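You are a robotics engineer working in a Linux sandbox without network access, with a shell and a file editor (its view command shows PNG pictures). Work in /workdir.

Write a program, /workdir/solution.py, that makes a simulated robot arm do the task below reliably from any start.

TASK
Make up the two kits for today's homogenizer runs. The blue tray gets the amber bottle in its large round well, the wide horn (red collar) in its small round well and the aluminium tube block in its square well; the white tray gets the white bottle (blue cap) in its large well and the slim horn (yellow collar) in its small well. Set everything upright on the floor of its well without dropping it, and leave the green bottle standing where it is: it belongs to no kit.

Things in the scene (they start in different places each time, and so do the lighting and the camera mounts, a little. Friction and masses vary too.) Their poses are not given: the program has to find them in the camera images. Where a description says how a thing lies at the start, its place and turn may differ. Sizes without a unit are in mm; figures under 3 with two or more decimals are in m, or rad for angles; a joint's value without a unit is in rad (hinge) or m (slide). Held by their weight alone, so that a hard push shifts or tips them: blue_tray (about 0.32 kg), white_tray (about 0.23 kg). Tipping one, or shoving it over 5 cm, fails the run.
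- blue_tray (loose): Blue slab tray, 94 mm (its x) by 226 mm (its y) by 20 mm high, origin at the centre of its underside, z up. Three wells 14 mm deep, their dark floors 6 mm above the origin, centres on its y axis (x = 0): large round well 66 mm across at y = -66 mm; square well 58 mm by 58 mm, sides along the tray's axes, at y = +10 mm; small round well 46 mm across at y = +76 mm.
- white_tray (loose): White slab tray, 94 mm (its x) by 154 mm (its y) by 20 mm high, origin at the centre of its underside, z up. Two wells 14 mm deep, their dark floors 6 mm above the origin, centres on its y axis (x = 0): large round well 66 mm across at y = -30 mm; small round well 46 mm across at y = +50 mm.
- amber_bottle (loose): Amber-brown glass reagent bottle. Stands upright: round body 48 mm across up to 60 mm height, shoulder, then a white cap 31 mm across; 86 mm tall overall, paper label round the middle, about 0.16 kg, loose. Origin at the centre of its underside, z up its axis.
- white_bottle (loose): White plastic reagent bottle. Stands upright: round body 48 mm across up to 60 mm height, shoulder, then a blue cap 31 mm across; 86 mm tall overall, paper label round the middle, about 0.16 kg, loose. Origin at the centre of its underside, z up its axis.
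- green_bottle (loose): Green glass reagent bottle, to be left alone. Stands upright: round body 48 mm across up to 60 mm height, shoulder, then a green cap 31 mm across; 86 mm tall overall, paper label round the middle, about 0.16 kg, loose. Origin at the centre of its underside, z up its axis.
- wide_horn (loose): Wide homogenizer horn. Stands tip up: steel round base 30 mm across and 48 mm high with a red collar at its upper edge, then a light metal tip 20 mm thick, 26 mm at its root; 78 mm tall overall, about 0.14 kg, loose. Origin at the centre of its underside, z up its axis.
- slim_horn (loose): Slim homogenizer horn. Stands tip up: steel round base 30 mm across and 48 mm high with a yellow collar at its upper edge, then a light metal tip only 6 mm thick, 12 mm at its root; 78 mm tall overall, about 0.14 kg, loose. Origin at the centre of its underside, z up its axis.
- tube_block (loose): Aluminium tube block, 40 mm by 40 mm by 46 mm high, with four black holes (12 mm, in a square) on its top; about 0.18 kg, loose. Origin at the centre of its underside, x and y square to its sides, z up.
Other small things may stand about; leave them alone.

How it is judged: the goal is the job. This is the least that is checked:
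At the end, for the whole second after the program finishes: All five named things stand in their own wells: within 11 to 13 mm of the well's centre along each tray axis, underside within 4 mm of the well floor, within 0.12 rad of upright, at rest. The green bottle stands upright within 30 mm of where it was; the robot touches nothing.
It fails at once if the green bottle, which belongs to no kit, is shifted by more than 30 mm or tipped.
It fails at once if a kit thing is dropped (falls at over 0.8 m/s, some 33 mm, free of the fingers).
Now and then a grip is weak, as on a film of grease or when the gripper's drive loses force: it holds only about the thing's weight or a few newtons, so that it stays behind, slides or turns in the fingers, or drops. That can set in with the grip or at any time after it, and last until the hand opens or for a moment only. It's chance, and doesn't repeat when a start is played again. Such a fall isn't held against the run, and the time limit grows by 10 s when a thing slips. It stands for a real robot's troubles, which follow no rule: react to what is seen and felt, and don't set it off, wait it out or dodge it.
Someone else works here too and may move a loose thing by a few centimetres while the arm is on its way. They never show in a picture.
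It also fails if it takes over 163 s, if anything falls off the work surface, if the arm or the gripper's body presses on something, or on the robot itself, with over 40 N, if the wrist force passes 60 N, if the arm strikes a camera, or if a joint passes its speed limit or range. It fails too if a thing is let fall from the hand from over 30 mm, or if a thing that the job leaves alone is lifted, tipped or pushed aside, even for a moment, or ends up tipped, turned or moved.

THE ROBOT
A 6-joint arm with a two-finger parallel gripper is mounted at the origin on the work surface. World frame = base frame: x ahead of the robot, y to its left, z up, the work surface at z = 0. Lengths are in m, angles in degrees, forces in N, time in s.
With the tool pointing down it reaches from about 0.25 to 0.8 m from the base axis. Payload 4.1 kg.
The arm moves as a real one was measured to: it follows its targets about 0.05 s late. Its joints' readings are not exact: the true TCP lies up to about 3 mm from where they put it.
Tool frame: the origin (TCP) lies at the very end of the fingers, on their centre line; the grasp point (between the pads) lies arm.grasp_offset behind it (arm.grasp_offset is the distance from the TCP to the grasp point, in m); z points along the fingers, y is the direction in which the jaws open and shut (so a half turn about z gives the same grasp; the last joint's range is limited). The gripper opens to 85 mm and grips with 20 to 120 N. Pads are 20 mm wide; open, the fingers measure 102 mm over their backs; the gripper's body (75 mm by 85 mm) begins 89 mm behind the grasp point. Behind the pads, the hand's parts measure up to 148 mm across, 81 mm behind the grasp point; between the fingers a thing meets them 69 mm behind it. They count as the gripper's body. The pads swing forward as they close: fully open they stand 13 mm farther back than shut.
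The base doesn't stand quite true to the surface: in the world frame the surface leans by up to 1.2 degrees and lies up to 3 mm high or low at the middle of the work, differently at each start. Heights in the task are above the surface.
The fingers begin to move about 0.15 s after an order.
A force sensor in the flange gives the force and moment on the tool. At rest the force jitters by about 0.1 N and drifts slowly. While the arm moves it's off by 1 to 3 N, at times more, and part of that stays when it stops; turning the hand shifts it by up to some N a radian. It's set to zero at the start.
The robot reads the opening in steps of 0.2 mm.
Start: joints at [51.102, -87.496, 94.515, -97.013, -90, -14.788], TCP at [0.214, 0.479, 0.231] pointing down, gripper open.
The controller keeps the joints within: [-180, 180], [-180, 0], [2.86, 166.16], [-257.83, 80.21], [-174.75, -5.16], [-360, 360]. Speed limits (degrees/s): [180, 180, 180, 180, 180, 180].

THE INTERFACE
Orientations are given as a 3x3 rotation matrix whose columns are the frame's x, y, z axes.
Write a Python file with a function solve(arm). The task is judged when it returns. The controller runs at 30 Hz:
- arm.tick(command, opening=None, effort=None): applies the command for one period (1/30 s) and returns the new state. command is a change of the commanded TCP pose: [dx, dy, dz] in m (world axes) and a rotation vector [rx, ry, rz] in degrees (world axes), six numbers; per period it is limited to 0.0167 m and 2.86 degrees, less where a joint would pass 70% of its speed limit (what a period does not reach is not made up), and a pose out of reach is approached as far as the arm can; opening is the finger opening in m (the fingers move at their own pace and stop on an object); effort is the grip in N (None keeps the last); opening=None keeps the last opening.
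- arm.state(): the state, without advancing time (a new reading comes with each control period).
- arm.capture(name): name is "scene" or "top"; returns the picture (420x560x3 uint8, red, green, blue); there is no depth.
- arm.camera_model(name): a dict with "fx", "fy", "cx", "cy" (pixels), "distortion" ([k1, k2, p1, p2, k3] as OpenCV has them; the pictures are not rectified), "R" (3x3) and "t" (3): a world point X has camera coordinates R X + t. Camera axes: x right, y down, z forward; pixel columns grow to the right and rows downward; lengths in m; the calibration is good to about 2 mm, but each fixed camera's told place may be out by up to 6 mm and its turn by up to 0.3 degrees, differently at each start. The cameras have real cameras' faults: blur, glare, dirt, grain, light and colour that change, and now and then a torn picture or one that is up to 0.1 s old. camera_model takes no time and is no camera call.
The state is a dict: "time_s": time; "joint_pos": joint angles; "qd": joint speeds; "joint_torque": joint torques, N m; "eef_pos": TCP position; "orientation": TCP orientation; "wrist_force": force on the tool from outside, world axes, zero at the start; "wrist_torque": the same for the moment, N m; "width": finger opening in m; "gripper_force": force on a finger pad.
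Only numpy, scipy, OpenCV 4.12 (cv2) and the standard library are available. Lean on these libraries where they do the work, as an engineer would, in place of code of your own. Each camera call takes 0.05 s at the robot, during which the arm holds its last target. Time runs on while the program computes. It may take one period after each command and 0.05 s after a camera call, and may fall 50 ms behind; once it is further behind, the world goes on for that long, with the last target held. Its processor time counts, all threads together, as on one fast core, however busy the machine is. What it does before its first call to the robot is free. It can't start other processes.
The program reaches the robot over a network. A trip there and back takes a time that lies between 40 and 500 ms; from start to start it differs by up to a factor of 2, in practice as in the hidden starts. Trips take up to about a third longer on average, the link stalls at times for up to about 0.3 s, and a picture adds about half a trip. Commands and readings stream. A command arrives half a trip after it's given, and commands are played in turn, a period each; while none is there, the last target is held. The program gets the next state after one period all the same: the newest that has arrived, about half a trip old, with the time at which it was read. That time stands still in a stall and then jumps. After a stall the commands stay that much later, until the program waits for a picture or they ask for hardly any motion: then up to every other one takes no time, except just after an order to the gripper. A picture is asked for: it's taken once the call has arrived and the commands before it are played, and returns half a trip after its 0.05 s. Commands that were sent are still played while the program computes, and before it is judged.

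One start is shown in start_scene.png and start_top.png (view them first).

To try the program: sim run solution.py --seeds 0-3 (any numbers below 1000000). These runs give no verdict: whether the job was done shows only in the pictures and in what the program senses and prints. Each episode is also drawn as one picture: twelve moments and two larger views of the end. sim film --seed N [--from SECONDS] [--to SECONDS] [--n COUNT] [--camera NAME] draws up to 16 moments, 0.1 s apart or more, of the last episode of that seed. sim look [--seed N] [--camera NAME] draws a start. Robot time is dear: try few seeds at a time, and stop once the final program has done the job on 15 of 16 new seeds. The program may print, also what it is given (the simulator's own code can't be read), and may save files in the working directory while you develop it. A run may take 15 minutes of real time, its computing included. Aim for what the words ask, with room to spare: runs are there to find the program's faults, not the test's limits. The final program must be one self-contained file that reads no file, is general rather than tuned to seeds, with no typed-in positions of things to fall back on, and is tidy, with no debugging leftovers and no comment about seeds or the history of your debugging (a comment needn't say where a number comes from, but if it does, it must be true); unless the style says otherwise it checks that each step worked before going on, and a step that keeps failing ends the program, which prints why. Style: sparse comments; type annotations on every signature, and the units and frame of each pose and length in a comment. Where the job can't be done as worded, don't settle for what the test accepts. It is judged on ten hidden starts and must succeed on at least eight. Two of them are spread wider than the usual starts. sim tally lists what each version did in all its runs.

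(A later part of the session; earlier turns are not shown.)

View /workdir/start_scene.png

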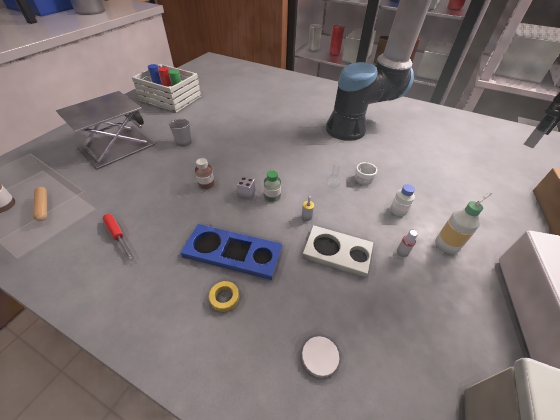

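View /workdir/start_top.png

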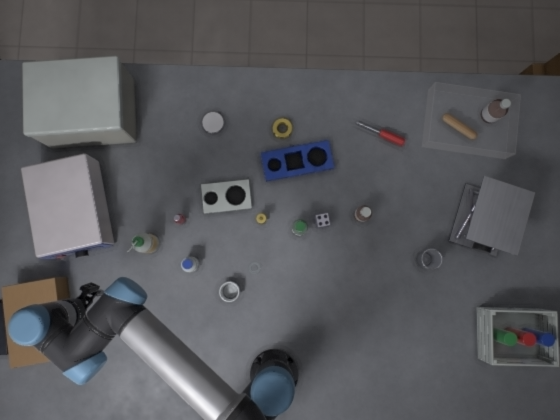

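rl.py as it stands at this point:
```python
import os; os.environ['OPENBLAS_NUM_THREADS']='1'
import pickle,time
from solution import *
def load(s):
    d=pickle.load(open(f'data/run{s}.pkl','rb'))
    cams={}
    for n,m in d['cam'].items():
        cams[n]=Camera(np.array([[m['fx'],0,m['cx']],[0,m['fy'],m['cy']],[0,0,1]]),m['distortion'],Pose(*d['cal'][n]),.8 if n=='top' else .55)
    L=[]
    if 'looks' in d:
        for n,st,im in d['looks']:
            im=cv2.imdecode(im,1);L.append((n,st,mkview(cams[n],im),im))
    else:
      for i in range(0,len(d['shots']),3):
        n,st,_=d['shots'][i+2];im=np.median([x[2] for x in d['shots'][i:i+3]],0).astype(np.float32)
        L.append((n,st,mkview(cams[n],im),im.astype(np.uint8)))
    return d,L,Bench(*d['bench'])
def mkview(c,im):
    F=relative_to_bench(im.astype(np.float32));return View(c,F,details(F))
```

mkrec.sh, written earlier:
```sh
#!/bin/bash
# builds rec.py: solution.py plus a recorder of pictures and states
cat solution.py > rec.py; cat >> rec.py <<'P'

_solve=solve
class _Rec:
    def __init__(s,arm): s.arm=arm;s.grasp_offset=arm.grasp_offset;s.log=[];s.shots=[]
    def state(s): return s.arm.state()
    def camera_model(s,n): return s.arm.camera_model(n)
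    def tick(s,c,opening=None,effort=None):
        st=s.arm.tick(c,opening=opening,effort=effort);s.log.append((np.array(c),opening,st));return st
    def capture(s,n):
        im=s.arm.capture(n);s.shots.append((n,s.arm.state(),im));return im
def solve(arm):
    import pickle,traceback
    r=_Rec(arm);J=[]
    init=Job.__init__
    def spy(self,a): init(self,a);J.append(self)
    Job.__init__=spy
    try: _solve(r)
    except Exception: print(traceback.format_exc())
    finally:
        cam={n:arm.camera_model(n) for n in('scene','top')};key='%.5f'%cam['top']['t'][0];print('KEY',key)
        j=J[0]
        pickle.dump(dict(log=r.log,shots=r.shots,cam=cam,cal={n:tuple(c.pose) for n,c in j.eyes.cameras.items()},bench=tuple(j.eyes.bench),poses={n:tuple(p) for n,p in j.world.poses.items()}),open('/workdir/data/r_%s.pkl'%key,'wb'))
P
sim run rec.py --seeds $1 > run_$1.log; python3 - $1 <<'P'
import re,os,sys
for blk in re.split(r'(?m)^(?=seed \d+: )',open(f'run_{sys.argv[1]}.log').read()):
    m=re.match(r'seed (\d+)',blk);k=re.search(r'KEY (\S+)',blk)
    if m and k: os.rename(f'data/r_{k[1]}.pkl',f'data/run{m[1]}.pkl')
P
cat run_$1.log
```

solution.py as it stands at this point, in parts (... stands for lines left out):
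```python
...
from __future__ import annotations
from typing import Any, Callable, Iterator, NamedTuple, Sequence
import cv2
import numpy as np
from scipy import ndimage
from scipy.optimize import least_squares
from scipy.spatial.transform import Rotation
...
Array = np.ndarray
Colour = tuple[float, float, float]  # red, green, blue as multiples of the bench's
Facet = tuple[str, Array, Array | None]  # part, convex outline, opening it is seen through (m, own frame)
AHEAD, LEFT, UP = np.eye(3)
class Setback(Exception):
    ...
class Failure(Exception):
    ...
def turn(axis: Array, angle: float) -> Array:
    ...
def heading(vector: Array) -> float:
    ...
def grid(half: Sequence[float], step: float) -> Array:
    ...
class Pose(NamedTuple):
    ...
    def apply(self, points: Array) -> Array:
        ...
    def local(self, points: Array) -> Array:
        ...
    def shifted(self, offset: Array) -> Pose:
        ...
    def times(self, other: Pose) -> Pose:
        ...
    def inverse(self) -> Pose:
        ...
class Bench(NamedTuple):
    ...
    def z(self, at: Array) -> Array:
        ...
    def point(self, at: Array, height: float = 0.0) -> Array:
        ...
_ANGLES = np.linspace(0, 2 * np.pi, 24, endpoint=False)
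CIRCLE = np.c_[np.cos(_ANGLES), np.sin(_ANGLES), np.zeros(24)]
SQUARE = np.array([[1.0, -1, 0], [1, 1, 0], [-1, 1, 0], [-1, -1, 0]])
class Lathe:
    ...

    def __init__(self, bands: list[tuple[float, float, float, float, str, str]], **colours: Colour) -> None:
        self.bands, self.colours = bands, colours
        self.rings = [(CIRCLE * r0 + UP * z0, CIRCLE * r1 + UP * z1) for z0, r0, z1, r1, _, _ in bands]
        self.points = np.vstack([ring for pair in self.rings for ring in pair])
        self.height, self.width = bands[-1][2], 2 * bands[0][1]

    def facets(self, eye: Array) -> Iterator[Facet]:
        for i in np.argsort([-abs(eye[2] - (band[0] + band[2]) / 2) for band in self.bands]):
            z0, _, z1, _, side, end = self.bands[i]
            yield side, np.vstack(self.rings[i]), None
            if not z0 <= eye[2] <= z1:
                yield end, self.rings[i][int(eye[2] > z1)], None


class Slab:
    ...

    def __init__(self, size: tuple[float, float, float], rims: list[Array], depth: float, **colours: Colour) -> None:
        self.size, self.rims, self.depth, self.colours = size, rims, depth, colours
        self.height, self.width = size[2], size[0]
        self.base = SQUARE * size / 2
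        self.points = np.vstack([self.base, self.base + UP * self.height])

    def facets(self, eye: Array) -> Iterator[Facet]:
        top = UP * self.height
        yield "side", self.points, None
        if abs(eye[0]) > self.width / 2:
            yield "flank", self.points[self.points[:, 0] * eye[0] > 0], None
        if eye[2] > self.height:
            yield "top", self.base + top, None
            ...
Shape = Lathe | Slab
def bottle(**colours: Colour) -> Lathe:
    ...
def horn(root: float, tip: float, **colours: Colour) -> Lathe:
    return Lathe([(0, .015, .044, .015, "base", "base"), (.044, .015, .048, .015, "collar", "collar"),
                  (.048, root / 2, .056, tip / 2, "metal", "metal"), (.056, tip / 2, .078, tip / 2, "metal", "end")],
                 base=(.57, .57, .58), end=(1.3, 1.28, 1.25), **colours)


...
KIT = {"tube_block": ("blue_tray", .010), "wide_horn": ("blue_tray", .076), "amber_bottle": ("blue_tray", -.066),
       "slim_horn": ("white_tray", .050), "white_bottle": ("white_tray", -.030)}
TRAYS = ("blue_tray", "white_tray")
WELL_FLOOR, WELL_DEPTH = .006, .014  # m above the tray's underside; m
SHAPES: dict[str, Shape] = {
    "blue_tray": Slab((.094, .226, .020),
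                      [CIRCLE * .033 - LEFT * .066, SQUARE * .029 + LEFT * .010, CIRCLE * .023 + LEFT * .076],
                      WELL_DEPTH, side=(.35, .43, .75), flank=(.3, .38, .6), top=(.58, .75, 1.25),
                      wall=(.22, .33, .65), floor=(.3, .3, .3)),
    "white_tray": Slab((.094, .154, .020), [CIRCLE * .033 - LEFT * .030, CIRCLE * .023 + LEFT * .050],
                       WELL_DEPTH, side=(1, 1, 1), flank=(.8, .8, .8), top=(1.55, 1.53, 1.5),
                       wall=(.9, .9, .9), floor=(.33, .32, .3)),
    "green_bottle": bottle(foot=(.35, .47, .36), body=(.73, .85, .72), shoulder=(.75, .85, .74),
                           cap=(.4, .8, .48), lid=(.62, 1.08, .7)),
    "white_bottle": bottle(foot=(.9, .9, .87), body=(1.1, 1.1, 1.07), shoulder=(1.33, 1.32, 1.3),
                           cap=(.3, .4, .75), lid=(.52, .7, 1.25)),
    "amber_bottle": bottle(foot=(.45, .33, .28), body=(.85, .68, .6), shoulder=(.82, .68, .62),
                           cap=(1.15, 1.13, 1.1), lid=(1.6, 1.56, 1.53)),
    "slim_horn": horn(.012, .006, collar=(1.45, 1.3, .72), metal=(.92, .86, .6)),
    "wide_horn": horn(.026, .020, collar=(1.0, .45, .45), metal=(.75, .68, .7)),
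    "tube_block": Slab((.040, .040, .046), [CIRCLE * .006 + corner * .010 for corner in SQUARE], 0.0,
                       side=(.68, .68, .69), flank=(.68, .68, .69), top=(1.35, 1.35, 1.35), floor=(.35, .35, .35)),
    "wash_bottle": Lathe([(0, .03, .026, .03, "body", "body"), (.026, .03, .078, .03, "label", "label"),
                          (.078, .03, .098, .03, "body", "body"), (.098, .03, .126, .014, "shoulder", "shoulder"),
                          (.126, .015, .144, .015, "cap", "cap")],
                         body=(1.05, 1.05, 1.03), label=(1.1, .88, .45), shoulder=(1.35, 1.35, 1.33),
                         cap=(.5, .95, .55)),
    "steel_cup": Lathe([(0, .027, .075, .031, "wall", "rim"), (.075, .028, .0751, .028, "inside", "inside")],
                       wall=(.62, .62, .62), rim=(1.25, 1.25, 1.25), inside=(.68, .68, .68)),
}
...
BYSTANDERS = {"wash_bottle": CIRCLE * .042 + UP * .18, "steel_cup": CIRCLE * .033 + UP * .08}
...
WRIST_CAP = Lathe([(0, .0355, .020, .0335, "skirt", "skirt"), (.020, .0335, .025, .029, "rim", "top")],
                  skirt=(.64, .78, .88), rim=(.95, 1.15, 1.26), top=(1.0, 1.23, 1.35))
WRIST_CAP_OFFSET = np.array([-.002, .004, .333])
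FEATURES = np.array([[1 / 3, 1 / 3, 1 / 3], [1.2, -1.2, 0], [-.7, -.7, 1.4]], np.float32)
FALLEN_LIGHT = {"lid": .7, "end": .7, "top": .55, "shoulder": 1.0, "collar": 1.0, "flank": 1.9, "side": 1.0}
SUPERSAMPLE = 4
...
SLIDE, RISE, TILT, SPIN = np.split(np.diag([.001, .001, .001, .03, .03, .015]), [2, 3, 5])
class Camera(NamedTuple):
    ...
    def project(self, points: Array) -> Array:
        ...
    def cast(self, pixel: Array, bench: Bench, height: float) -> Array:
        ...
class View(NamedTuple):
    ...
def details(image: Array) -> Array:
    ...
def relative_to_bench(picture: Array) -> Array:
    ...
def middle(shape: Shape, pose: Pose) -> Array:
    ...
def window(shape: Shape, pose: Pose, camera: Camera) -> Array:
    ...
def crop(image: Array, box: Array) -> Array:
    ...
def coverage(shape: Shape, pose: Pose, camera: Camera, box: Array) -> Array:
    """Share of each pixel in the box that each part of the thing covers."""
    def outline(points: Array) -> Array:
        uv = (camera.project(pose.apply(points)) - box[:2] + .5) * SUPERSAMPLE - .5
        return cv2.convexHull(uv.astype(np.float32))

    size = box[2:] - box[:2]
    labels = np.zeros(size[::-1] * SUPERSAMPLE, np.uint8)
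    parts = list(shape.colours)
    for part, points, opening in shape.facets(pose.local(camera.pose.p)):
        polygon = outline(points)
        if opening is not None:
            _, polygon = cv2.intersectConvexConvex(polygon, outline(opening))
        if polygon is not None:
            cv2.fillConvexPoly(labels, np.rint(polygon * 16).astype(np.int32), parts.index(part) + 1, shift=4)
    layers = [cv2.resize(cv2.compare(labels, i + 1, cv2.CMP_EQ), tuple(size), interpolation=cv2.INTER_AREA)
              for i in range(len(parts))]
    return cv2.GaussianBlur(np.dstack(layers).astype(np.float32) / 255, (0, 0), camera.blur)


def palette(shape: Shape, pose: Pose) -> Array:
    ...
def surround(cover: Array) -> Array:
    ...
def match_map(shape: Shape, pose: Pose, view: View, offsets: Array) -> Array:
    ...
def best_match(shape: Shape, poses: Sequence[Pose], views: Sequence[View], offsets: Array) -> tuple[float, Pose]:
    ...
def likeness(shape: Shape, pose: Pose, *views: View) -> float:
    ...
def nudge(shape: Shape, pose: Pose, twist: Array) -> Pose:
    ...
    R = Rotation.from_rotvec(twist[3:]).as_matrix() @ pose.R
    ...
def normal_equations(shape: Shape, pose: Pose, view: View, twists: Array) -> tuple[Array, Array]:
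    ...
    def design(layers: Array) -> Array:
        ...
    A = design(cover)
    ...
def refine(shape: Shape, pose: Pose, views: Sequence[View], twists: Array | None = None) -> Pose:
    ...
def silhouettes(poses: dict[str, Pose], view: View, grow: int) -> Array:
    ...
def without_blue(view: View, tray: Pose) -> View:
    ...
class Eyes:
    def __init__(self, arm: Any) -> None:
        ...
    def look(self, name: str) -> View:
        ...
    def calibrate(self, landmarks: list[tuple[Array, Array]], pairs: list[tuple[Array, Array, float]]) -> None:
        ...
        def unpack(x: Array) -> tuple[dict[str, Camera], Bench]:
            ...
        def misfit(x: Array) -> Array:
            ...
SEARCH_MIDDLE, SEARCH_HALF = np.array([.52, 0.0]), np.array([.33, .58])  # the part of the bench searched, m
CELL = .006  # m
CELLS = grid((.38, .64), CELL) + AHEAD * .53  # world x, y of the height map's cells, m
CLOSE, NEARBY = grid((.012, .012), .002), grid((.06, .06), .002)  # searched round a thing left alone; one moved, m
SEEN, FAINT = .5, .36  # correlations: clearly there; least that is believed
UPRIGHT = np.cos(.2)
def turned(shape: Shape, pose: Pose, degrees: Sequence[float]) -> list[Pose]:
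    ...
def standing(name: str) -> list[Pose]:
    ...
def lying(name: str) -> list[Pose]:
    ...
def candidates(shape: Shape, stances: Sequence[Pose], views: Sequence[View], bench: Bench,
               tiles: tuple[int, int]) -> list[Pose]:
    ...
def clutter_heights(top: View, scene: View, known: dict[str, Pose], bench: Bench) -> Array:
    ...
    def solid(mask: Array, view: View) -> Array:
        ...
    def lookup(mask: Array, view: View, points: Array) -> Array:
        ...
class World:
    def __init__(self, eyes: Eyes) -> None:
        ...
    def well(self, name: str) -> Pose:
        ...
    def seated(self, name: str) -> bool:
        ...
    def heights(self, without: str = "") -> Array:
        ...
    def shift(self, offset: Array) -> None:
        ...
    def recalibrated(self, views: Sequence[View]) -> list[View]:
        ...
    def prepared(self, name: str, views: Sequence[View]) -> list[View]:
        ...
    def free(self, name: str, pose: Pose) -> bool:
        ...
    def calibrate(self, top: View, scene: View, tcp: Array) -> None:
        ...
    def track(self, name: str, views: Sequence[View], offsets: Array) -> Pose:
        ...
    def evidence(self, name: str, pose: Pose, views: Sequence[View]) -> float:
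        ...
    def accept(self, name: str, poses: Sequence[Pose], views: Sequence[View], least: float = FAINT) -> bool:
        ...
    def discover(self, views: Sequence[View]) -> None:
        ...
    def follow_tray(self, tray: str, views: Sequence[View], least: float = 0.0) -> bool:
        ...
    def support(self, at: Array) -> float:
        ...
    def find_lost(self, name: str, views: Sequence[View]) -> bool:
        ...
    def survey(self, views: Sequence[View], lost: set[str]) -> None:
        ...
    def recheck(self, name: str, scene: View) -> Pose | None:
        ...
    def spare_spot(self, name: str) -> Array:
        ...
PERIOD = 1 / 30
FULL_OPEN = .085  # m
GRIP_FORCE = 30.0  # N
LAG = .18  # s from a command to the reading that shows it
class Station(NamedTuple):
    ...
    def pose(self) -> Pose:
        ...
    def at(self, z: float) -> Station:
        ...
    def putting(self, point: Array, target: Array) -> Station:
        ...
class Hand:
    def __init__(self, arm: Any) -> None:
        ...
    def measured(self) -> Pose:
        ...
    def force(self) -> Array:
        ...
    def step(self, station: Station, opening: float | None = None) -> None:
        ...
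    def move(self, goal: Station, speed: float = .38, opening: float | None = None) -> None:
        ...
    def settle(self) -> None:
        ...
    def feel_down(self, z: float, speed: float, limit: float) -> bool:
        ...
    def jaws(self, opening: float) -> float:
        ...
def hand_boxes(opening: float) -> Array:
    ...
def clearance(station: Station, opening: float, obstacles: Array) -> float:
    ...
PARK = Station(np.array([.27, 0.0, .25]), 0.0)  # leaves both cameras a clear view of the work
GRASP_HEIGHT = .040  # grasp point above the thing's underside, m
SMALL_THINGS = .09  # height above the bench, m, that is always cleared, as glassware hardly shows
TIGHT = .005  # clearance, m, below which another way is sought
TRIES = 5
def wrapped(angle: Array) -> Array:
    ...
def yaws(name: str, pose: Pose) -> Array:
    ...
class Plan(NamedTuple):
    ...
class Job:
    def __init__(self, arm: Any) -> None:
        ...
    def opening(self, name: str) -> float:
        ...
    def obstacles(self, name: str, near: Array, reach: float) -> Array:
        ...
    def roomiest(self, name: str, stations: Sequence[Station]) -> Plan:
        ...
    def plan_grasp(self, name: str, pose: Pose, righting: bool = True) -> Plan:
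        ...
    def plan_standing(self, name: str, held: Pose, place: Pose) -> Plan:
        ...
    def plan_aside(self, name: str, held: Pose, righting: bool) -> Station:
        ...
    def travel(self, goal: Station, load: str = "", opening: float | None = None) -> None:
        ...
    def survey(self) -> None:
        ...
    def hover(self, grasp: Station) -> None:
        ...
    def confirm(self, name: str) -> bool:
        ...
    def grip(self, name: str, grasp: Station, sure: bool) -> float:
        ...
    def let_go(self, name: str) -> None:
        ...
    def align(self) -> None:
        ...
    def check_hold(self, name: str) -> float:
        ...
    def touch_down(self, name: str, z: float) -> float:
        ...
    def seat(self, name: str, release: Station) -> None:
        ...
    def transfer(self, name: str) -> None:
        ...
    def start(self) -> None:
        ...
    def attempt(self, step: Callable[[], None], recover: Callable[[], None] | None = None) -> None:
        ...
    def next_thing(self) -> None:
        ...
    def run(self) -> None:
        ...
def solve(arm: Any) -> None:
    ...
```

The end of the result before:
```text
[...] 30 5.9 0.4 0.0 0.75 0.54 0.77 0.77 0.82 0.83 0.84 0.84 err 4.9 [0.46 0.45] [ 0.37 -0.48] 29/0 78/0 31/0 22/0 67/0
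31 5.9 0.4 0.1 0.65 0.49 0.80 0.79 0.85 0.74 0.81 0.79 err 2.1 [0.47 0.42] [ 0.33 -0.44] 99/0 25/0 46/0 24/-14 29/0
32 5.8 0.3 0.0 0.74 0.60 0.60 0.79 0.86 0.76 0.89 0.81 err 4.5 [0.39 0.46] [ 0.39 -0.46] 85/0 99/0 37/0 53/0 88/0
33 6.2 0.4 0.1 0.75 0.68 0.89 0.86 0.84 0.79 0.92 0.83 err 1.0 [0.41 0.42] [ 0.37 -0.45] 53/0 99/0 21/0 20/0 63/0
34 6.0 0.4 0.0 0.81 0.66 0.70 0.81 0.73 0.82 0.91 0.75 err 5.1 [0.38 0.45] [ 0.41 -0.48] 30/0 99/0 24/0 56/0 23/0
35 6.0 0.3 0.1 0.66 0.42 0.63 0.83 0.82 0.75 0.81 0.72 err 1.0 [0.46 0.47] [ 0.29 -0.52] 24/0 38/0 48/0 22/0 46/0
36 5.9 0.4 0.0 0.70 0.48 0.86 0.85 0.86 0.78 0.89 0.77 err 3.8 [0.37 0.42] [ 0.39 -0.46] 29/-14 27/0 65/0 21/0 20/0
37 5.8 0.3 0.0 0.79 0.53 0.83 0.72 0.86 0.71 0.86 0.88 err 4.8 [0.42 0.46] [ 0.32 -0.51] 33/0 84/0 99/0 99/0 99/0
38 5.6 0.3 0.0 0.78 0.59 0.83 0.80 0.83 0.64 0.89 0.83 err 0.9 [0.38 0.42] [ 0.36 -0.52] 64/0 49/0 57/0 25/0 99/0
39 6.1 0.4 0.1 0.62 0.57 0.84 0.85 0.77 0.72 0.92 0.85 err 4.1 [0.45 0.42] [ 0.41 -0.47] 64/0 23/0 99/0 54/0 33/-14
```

```bash
cd /workdir; cat trace.py > topple.py; cat >> topple.py <<'E'
def _lay(j,name,rng):
    w,h=j.world,j.hand;pose=w.poses[name];pt=pose.apply(UP*.036)
    room,g=j.roomiest(name,[Station(pt,y,-.78).putting(j.grasp_point,pt) for y in yaws(name,pose)])
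    if room<.005: print('cannot lay',name);return False
    j.travel(g,opening=j.opening(name));j.hover(g);j.grip(name,g,j.confirm(name))
    held=h.station.pose().inverse().times(pose);held=held._replace(p=held.p*(1,0,1))
    spot=w.spare_spot(name);L=[p.shifted(spot) for p in lying(name)];rng.shuffle(L)
    for p in L:
        st=Station(spot,heading(p.R[:,2]),np.pi/2-.78).putting(held.p,p.p)
        if j.roomiest(name,[st]).room>.008: break
    j.travel(st,name);h.move(st.at(st.p[2]+.02));h.settle();j.touch_down(name,st.p[2]);j.let_go(name)
    print('LAID',name,p.p.round(3),p.R[:,2].round(2));h.move(h.station.at(.15));j.lost.add(name);return True
def _run(j):
    import random
    j.hand.move(j.hand.station.at(PARK.p[2]));j.hand.move(PARK);j.hand.settle();j.start();j.attempt(j.align,j.survey)
    rng=random.Random(int(abs(j.arm0)*1e5));names=ORDER[int(abs(j.arm0)*1e5)%len(ORDER)]
    for n in names:
        r=[]
        j.attempt(lambda:r.append(_lay(j,n,rng)),j.survey)
        j.attempt(j.survey)
        for _ in range(3):
            if not r[0] or j.world.seated(n): break
            j.attempt(lambda:j.transfer(n),j.survey);j.attempt(j.survey)
        print('RESULT',n,j.world.seated(n),(j.world.well(n).local(j.world.poses[n].p)*1e3).round(1),_T(j))
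ORDER=[('amber_bottle','slim_horn'),('tube_block','white_bottle'),('wide_horn','tube_block'),('slim_horn','wide_horn'),('white_bottle','wide_horn')]
Job.run=_run
_wrap(Job,'__init__',lambda j,r,arm:setattr(j,'arm0',arm.camera_model('top')['t'][0]))
E
./mkrec.sh 20-23 topple.py | cut -c1-260
```

```text
seed 20: ran (55.23 s, 12.22 s of it while the program computed)
  peaks (forces smoothed over 0.04 s; joint_speed as a share of its limit): {'wrist_N': 14.29, 'joint_speed': 0.57}
  printed:
      grip tube_block 14.8 38.4 [-89.   0.] 
      shift [-1.9 -0.   0. ]
      grip tube_block 20.7 38.4 [1. 0.] 
      shift [ 0. -0.  0.]
      grip slim_horn 30.4 28.0 [-180.  -45.] 
      touch 37.9 6.5 28.0 [15. 45.]
    LAID slim_horn [0.474 0.164 0.013] [0.97 0.26 0.  ]
      lost slim_horn False 0.87 [ 0.412  0.291 -0.004] [0. 0. 1.]
    41 s: slim_horn is no longer to be seen
      lost slim_horn False 0.87 [ 0.412  0.291 -0.004] [0. 0. 1.]
    44 s: slim_horn is no longer to be seen
      lost slim_horn False 0.87 [ 0.412  0.291 -0.004] [0. 0. 1.]
    46 s: slim_horn is no longer to be seen
      lost slim_horn False 0.87 [ 0.412  0.291 -0.004] [0. 0. 1.]
    49 s: slim_horn is no longer to be seen
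      lost slim_horn False 0.87 [ 0.412  0.291 -0.004] [0. 0. 1.]
    51 s: slim_horn is no longer to be seen
    Stopped: slim_horn is no longer to be seen
    KEY -0.01573 53.7167
seed 21: ran (91.65 s, 14.0 s of it while the program computed)
  peaks (forces smoothed over 0.04 s; joint_speed as a share of its limit): {'wrist_N': 17.35, 'joint_speed': 0.56}
  printed:
      grip wide_horn 14.9 28.0 [-90.   0.] 
      shift [-1.8 -0.   0. ]
      grip wide_horn 21.0 27.9 [0. 0.] 
      shift [ 0.  -1.8  0. ]
      grip white_bottle 27.8 46.2 [ 40. -45.] 
      touch 34.5 4.0 46.2 [-150.   45.]
    LAID white_bottle [ 0.375 -0.308  0.03 ] [-0.87 -0.5   0.  ]
      lost white_bottle True 0.7 [ 0.372 -0.308  0.03 ] [-0.86 -0.5   0.  ]
      grip white_bottle 49.9 46.0 [-150.   38.] UNSURE
      touch 58.4 4.0 46.0 [ 50. -52.]
    RESULT white_bottle True [-0.3 -2.5  0. ] 62.0
      grip wide_horn 68.0 27.9 [ 30. -45.] 
      touch 73.6 5.6 27.9 [120.  45.]
    LAID wide_horn [ 0.514 -0.04   0.016] [-0.5   0.87  0.  ]
      lost wide_horn False 0.75 [ 0.494 -0.005  0.001] [0. 0. 1.]
    78 s: wide_horn is no longer to be seen
      lost wide_horn False 0.75 [ 0.494 -0.005  0.001] [0. 0. 1.]
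    80 s: wide_horn is no longer to be seen
      lost wide_horn False 0.75 [ 0.494 -0.005  0.001] [0. 0. 1.]
    83 s: wide_horn is no longer to be seen
      lost wide_horn False 0.75 [ 0.494 -0.005  0.001] [0. 0. 1.]
    85 s: wide_horn is no longer to be seen
      lost wide_horn False 0.75 [ 0.494 -0.005  0.001] [0. 0. 1.]
    88 s: wide_horn is no longer to be seen
    Stopped: wide_horn is no longer to be seen
    KEY 0.00364 90.075
seed 22: ran (85.79 s, 14.23 s of it while the program computed)
  peaks (forces smoothed over 0.04 s; joint_speed as a share of its limit): {'wrist_N': 23.41, 'joint_speed': 0.45}
  printed:
      grip amber_bottle 14.8 46.2 [-40.   0.] 
      shift [-0.2 -0.3  0. ]
      grip amber_bottle 20.9 46.2 [50.  0.] 
      shift [ 0.6 -0.5  0. ]
      grip amber_bottle 26.9 46.0 [ 40. -45.] 
      touch 32.1 0.2 46.0 [ 0. 45.]
    LAID amber_bottle [ 0.319 -0.312  0.027] [1. 0. 0.]
      lost amber_bottle True 0.8 [ 0.319 -0.309  0.027] [1.   0.01 0.  ]
      grip amber_bottle 44.1 45.8 [ 1. 38.] UNSURE
      touch 51.2 1.4 45.8 [ 40. -52.]
    RESULT amber_bottle True [-0.1  1.   0. ] 55.0
      grip slim_horn 61.9 27.9 [ 30. -45.] 
      touch 67.8 3.1 27.9 [-60.  45.]
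    LAID slim_horn [0.301 0.382 0.016] [ 0.5  -0.87  0.  ]
      lost slim_horn False 0.89 [ 0.405  0.354 -0.   ] [0. 0. 1.]
    72 s: slim_horn is no longer to be seen
      lost slim_horn False 0.89 [ 0.405  0.354 -0.   ] [0. 0. 1.]
    74 s: slim_horn is no longer to be seen
      lost slim_horn False 0.89 [ 0.405  0.354 -0.   ] [0. 0. 1.]
    77 s: slim_horn is no longer to be seen
      lost slim_horn False 0.89 [ 0.405  0.354 -0.   ] [0. 0. 1.]
    79 s: slim_horn is no longer to be seen
      lost slim_horn False 0.89 [ 0.405  0.354 -0.   ] [0. 0. 1.]
    82 s: slim_horn is no longer to be seen
    Stopped: slim_horn is no longer to be seen
    KEY 0.02080 84.1917
seed 23: ran (47.62 s, 12.0 s of it while the program computed)
  peaks (forces smoothed over 0.04 s; joint_speed as a share of its limit): {'wrist_N': 24.64, 'joint_speed': 0.54}; upsets: ['amber_bottle was moved 27 mm at 12.3 s']
  printed:
      grip tube_block 13.8 38.4 [-70.   0.] 
      shift [ 0.2  0.1 -0. ]
      grip tube_block 19.3 38.4 [20.  0.] 
      shift [ 1.1 -3.1  0. ]
      grip slim_horn 26.8 27.9 [  0. -45.] 
      touch 31.7 7.1 28.0 [ 0. 45.]
    LAID slim_horn [0.359 0.27  0.013] [1. 0. 0.]
      lost slim_horn False 0.91 [ 0.397  0.287 -0.002] [0. 0. 1.]
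    35 s: slim_horn is no longer to be seen
      lost slim_horn False 0.91 [ 0.397  0.287 -0.002] [0. 0. 1.]
    37 s: slim_horn is no longer to be seen
      lost slim_horn False 0.91 [ 0.397  0.287 -0.002] [0. 0. 1.]
    40 s: slim_horn is no longer to be seen
      lost slim_horn False 0.91 [ 0.397  0.287 -0.002] [0. 0. 1.]
    42 s: slim_horn is no longer to be seen
      lost slim_horn False 0.91 [ 0.397  0.287 -0.002] [0. 0. 1.]
    44 s: slim_horn is no longer to be seen
    Stopped: slim_horn is no longer to be seen
    KEY -0.00798 46.1167
seed 20 drawn, picture: /workdir/pics/film_58_20.png
seed 21 drawn, picture: /workdir/pics/film_58_21.png
seed 22 drawn, picture: /workdir/pics/film_58_22.png
seed 23 drawn, picture: /workdir/pics/film_58_23.png
4 run
```

```bash
cd /workdir; cat > t12.py <<'E'
from rl import *
rows=[]
for s,n,p,a in((20,'slim_horn',(.474,.164),(.97,.26)),(21,'wide_horn',(.514,-.04),(-.5,.87)),(22,'slim_horn',(.301,.382),(.5,-.87)),(23,'slim_horn',(.359,.27),(1,0))):
    d,L,b=load(s);V=[L[-2][2],L[-1][2]];sh=SHAPES[n]
    P=Pose(b.point(np.array(p),.015),turn(UP,heading(np.array(a)))@turn(LEFT,np.pi/2))
    sc,Q=best_match(sh,turned(sh,P,range(-30,31,10)),V,NEARBY);print(s,sc,Q.p,[likeness(sh,Q,v) for v in V])
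    T=[]
    for l in L[-2:]:
        T.append(cv2.resize(cv2.getRectSubPix(l[3],(120,90),tuple(l[2].camera.project(middle(sh,P))))[...,::-1],None,fx=4,fy=4,interpolation=cv2.INTER_CUBIC))
    rows.append(np.vstack(T))
cv2.imwrite('pics/z.png',np.hstack(rows))
E
python3 t12.py; sim film --seed 20 --from 35 --to 41 --n 12
```

View /workdir/pics/z.png

```text
20 0.37171751260757446 [0.476      0.164      0.01295341] [0.35108619928359985, 0.4194926917552948]
21 0.31927889585494995 [ 0.536      -0.03        0.01585882] [0.3163132071495056, 0.35886701941490173]
22 0.40051114559173584 [0.27669677 0.36575331 0.01606267] [0.3465654253959656, 0.493694007396698]
23 0.5075727701187134 [0.359      0.27       0.01290917] [0.1881691813468933, 0.8467872142791748]
picture: /workdir/pics/part_0_20.png
```

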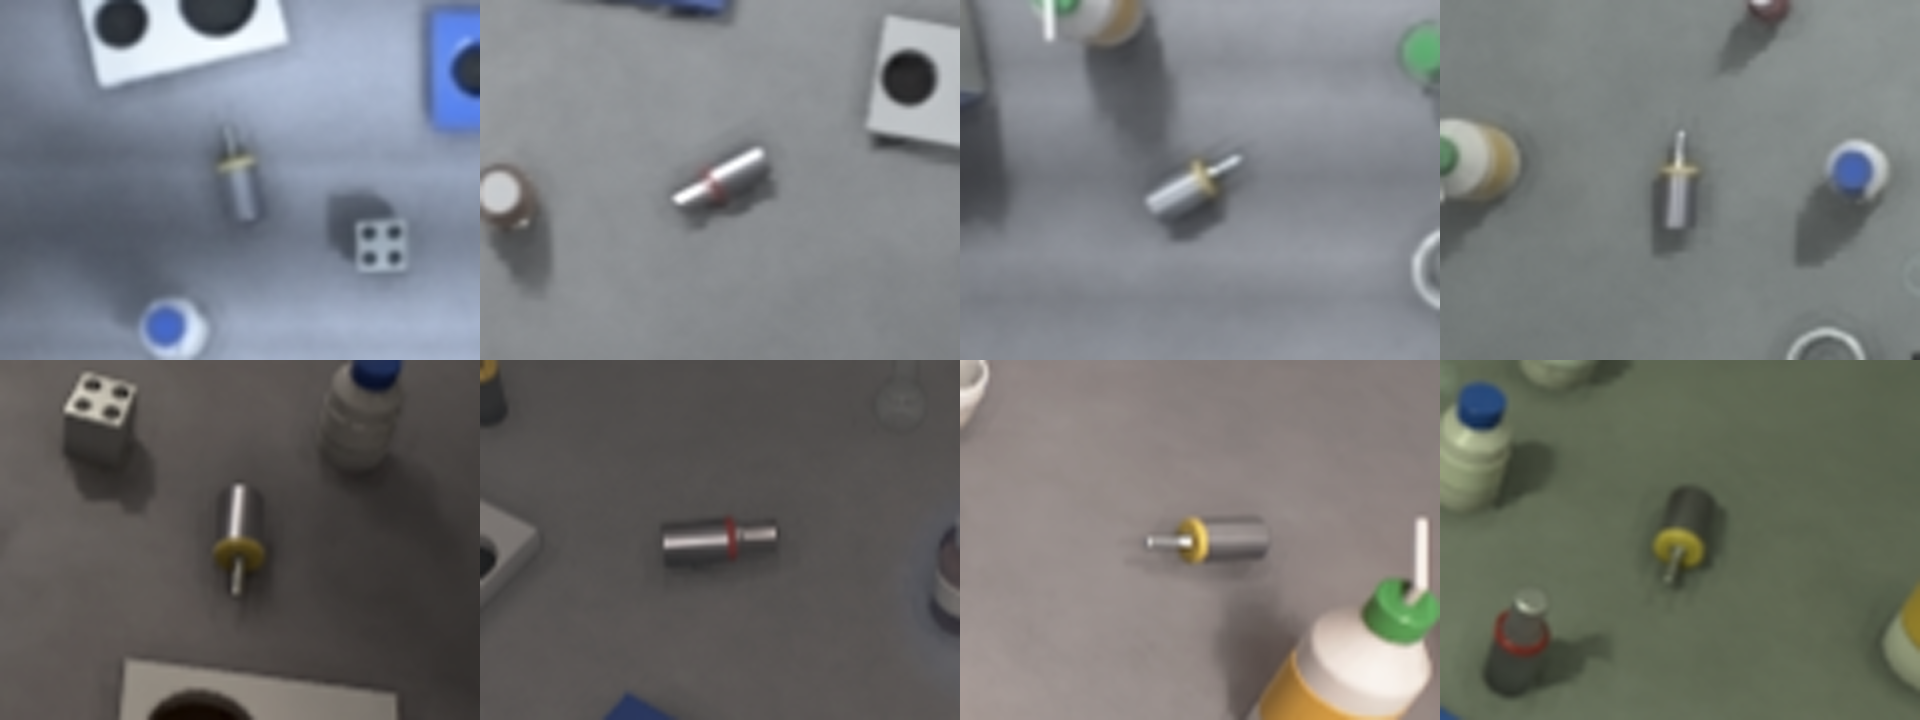

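```bash
cd /workdir; python3 - <<'E'
s=open('solution.py').read()
def rep(a,b):
    global s
    assert s.count(a)==1,a
    s=s.replace(a,b)
rep('''    def facets(self, eye: Array) -> Iterator[Facet]:
        for i in np.argsort([-abs(eye[2] - (band[0] + band[2]) / 2) for band in self.bands]):
            z0, _, z1, _, side, end = self.bands[i]
            yield side, np.vstack(self.rings[i]), None
''','''    def facets(self, eye: Array, up: Array) -> Iterator[Facet]:
        """What an eye sees, farthest first; the eye's place and the vertical are in the thing's frame."""
        for i in np.argsort([-abs(eye[2] - (band[0] + band[2]) / 2) for band in self.bands]):
            z0, r0, z1, r1, side, end = self.bands[i]
            yield side, np.vstack(self.rings[i]), None
            if up[2] < .7 and side in ("base", "metal"):  # lying metal mirrors the ceiling in a stripe
                angles = heading(eye / np.linalg.norm(eye) + up) + np.array([-.45, .45])
                edges = np.c_[np.cos(angles), np.sin(angles), [0, 0]]
                yield "sheen", np.r_[edges * r0 + UP * z0, edges * r1 + UP * z1], None
''')
rep("    def facets(self, eye: Array) -> Iterator[Facet]:\n        top","    def facets(self, eye: Array, up: Array) -> Iterator[Facet]:\n        top")
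rep("shape.facets(pose.local(camera.pose.p))","shape.facets(pose.local(camera.pose.p), pose.R[2])")
rep("base=(.57, .57, .58), end=(1.3, 1.28, 1.25), **colours)","base=(.57, .57, .58), end=(1.3, 1.28, 1.25), sheen=(1, 1, 1), **colours)")
open('solution.py','w').write(s)
E
python3 t12.py
cat > t13.py <<'E'
from rl import *
import sys
class E_: pass
def world(s,k=-1,back=0):
    d,L,b=load(s);e=E_();e.bench=b;w=World(e);w.poses={n:Pose(*p) for n,p in d['poses'].items()};w.scores={n:0 for n in w.poses}
    tops=[i for i,l in enumerate(L) if l[0]=='top'];w.views=[L[tops[back]+j][2] for j in(0,1)]
    return w,[L[tops[k]+j][2] for j in(0,1)]
if __name__=='__main__':
  for s,n in((20,'slim_horn'),(21,'wide_horn'),(22,'slim_horn'),(23,'slim_horn')):
    for k in(-1,-3,-5):
        w,V=world(s,k,-6);t=time.time();r=w.find_lost(n,w.prepared(n,V));print(s,r,round(w.scores[n],2),w.poses[n].p.round(4),w.poses[n].R[:,2].round(2),round(time.time()-t,1))
E
python3 t13.py
```

```text
20 0.6567381620407104 [0.478      0.164      0.01295341] [0.716858983039856, 0.6566963791847229]
21 0.6841974258422852 [ 0.516      -0.038       0.01585882] [0.7479990720748901, 0.7459332346916199]
22 0.6206226944923401 [0.301      0.384      0.01606267] [0.5928070545196533, 0.6973944306373596]
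23 0.7838864326477051 [0.359      0.27       0.01290917] [0.7592817544937134, 0.8084909915924072]
20 True 0.7 [0.4793 0.1647 0.0134] [0.97 0.25 0.  ] 1.0
20 True 0.69 [0.4791 0.1648 0.0134] [0.97 0.25 0.  ] 1.0
20 True 0.7 [0.4789 0.1654 0.0134] [0.97 0.24 0.  ] 1.0
21 True 0.75 [ 0.517  -0.0386  0.016 ] [-0.5   0.87  0.  ] 1.0
21 True 0.75 [ 0.517  -0.0387  0.016 ] [-0.5   0.87  0.  ] 1.1
21 True 0.74 [ 0.5168 -0.0386  0.016 ] [-0.5   0.87  0.  ] 1.1
22 True 0.66 [0.302  0.3852 0.0159] [ 0.47 -0.88  0.  ] 1.0
22 True 0.67 [0.3021 0.3853 0.0159] [ 0.47 -0.88  0.  ] 1.0
22 True 0.66 [0.3024 0.3853 0.0159] [ 0.46 -0.89  0.  ] 1.0
23 True 0.79 [0.3596 0.2704 0.0131] [1.   0.01 0.  ] 1.1
23 True 0.8 [0.3598 0.2709 0.0131] [ 1. -0.  0.] 1.1
23 True 0.8 [0.3597 0.2705 0.0131] [1.   0.01 0.  ] 1.1
```

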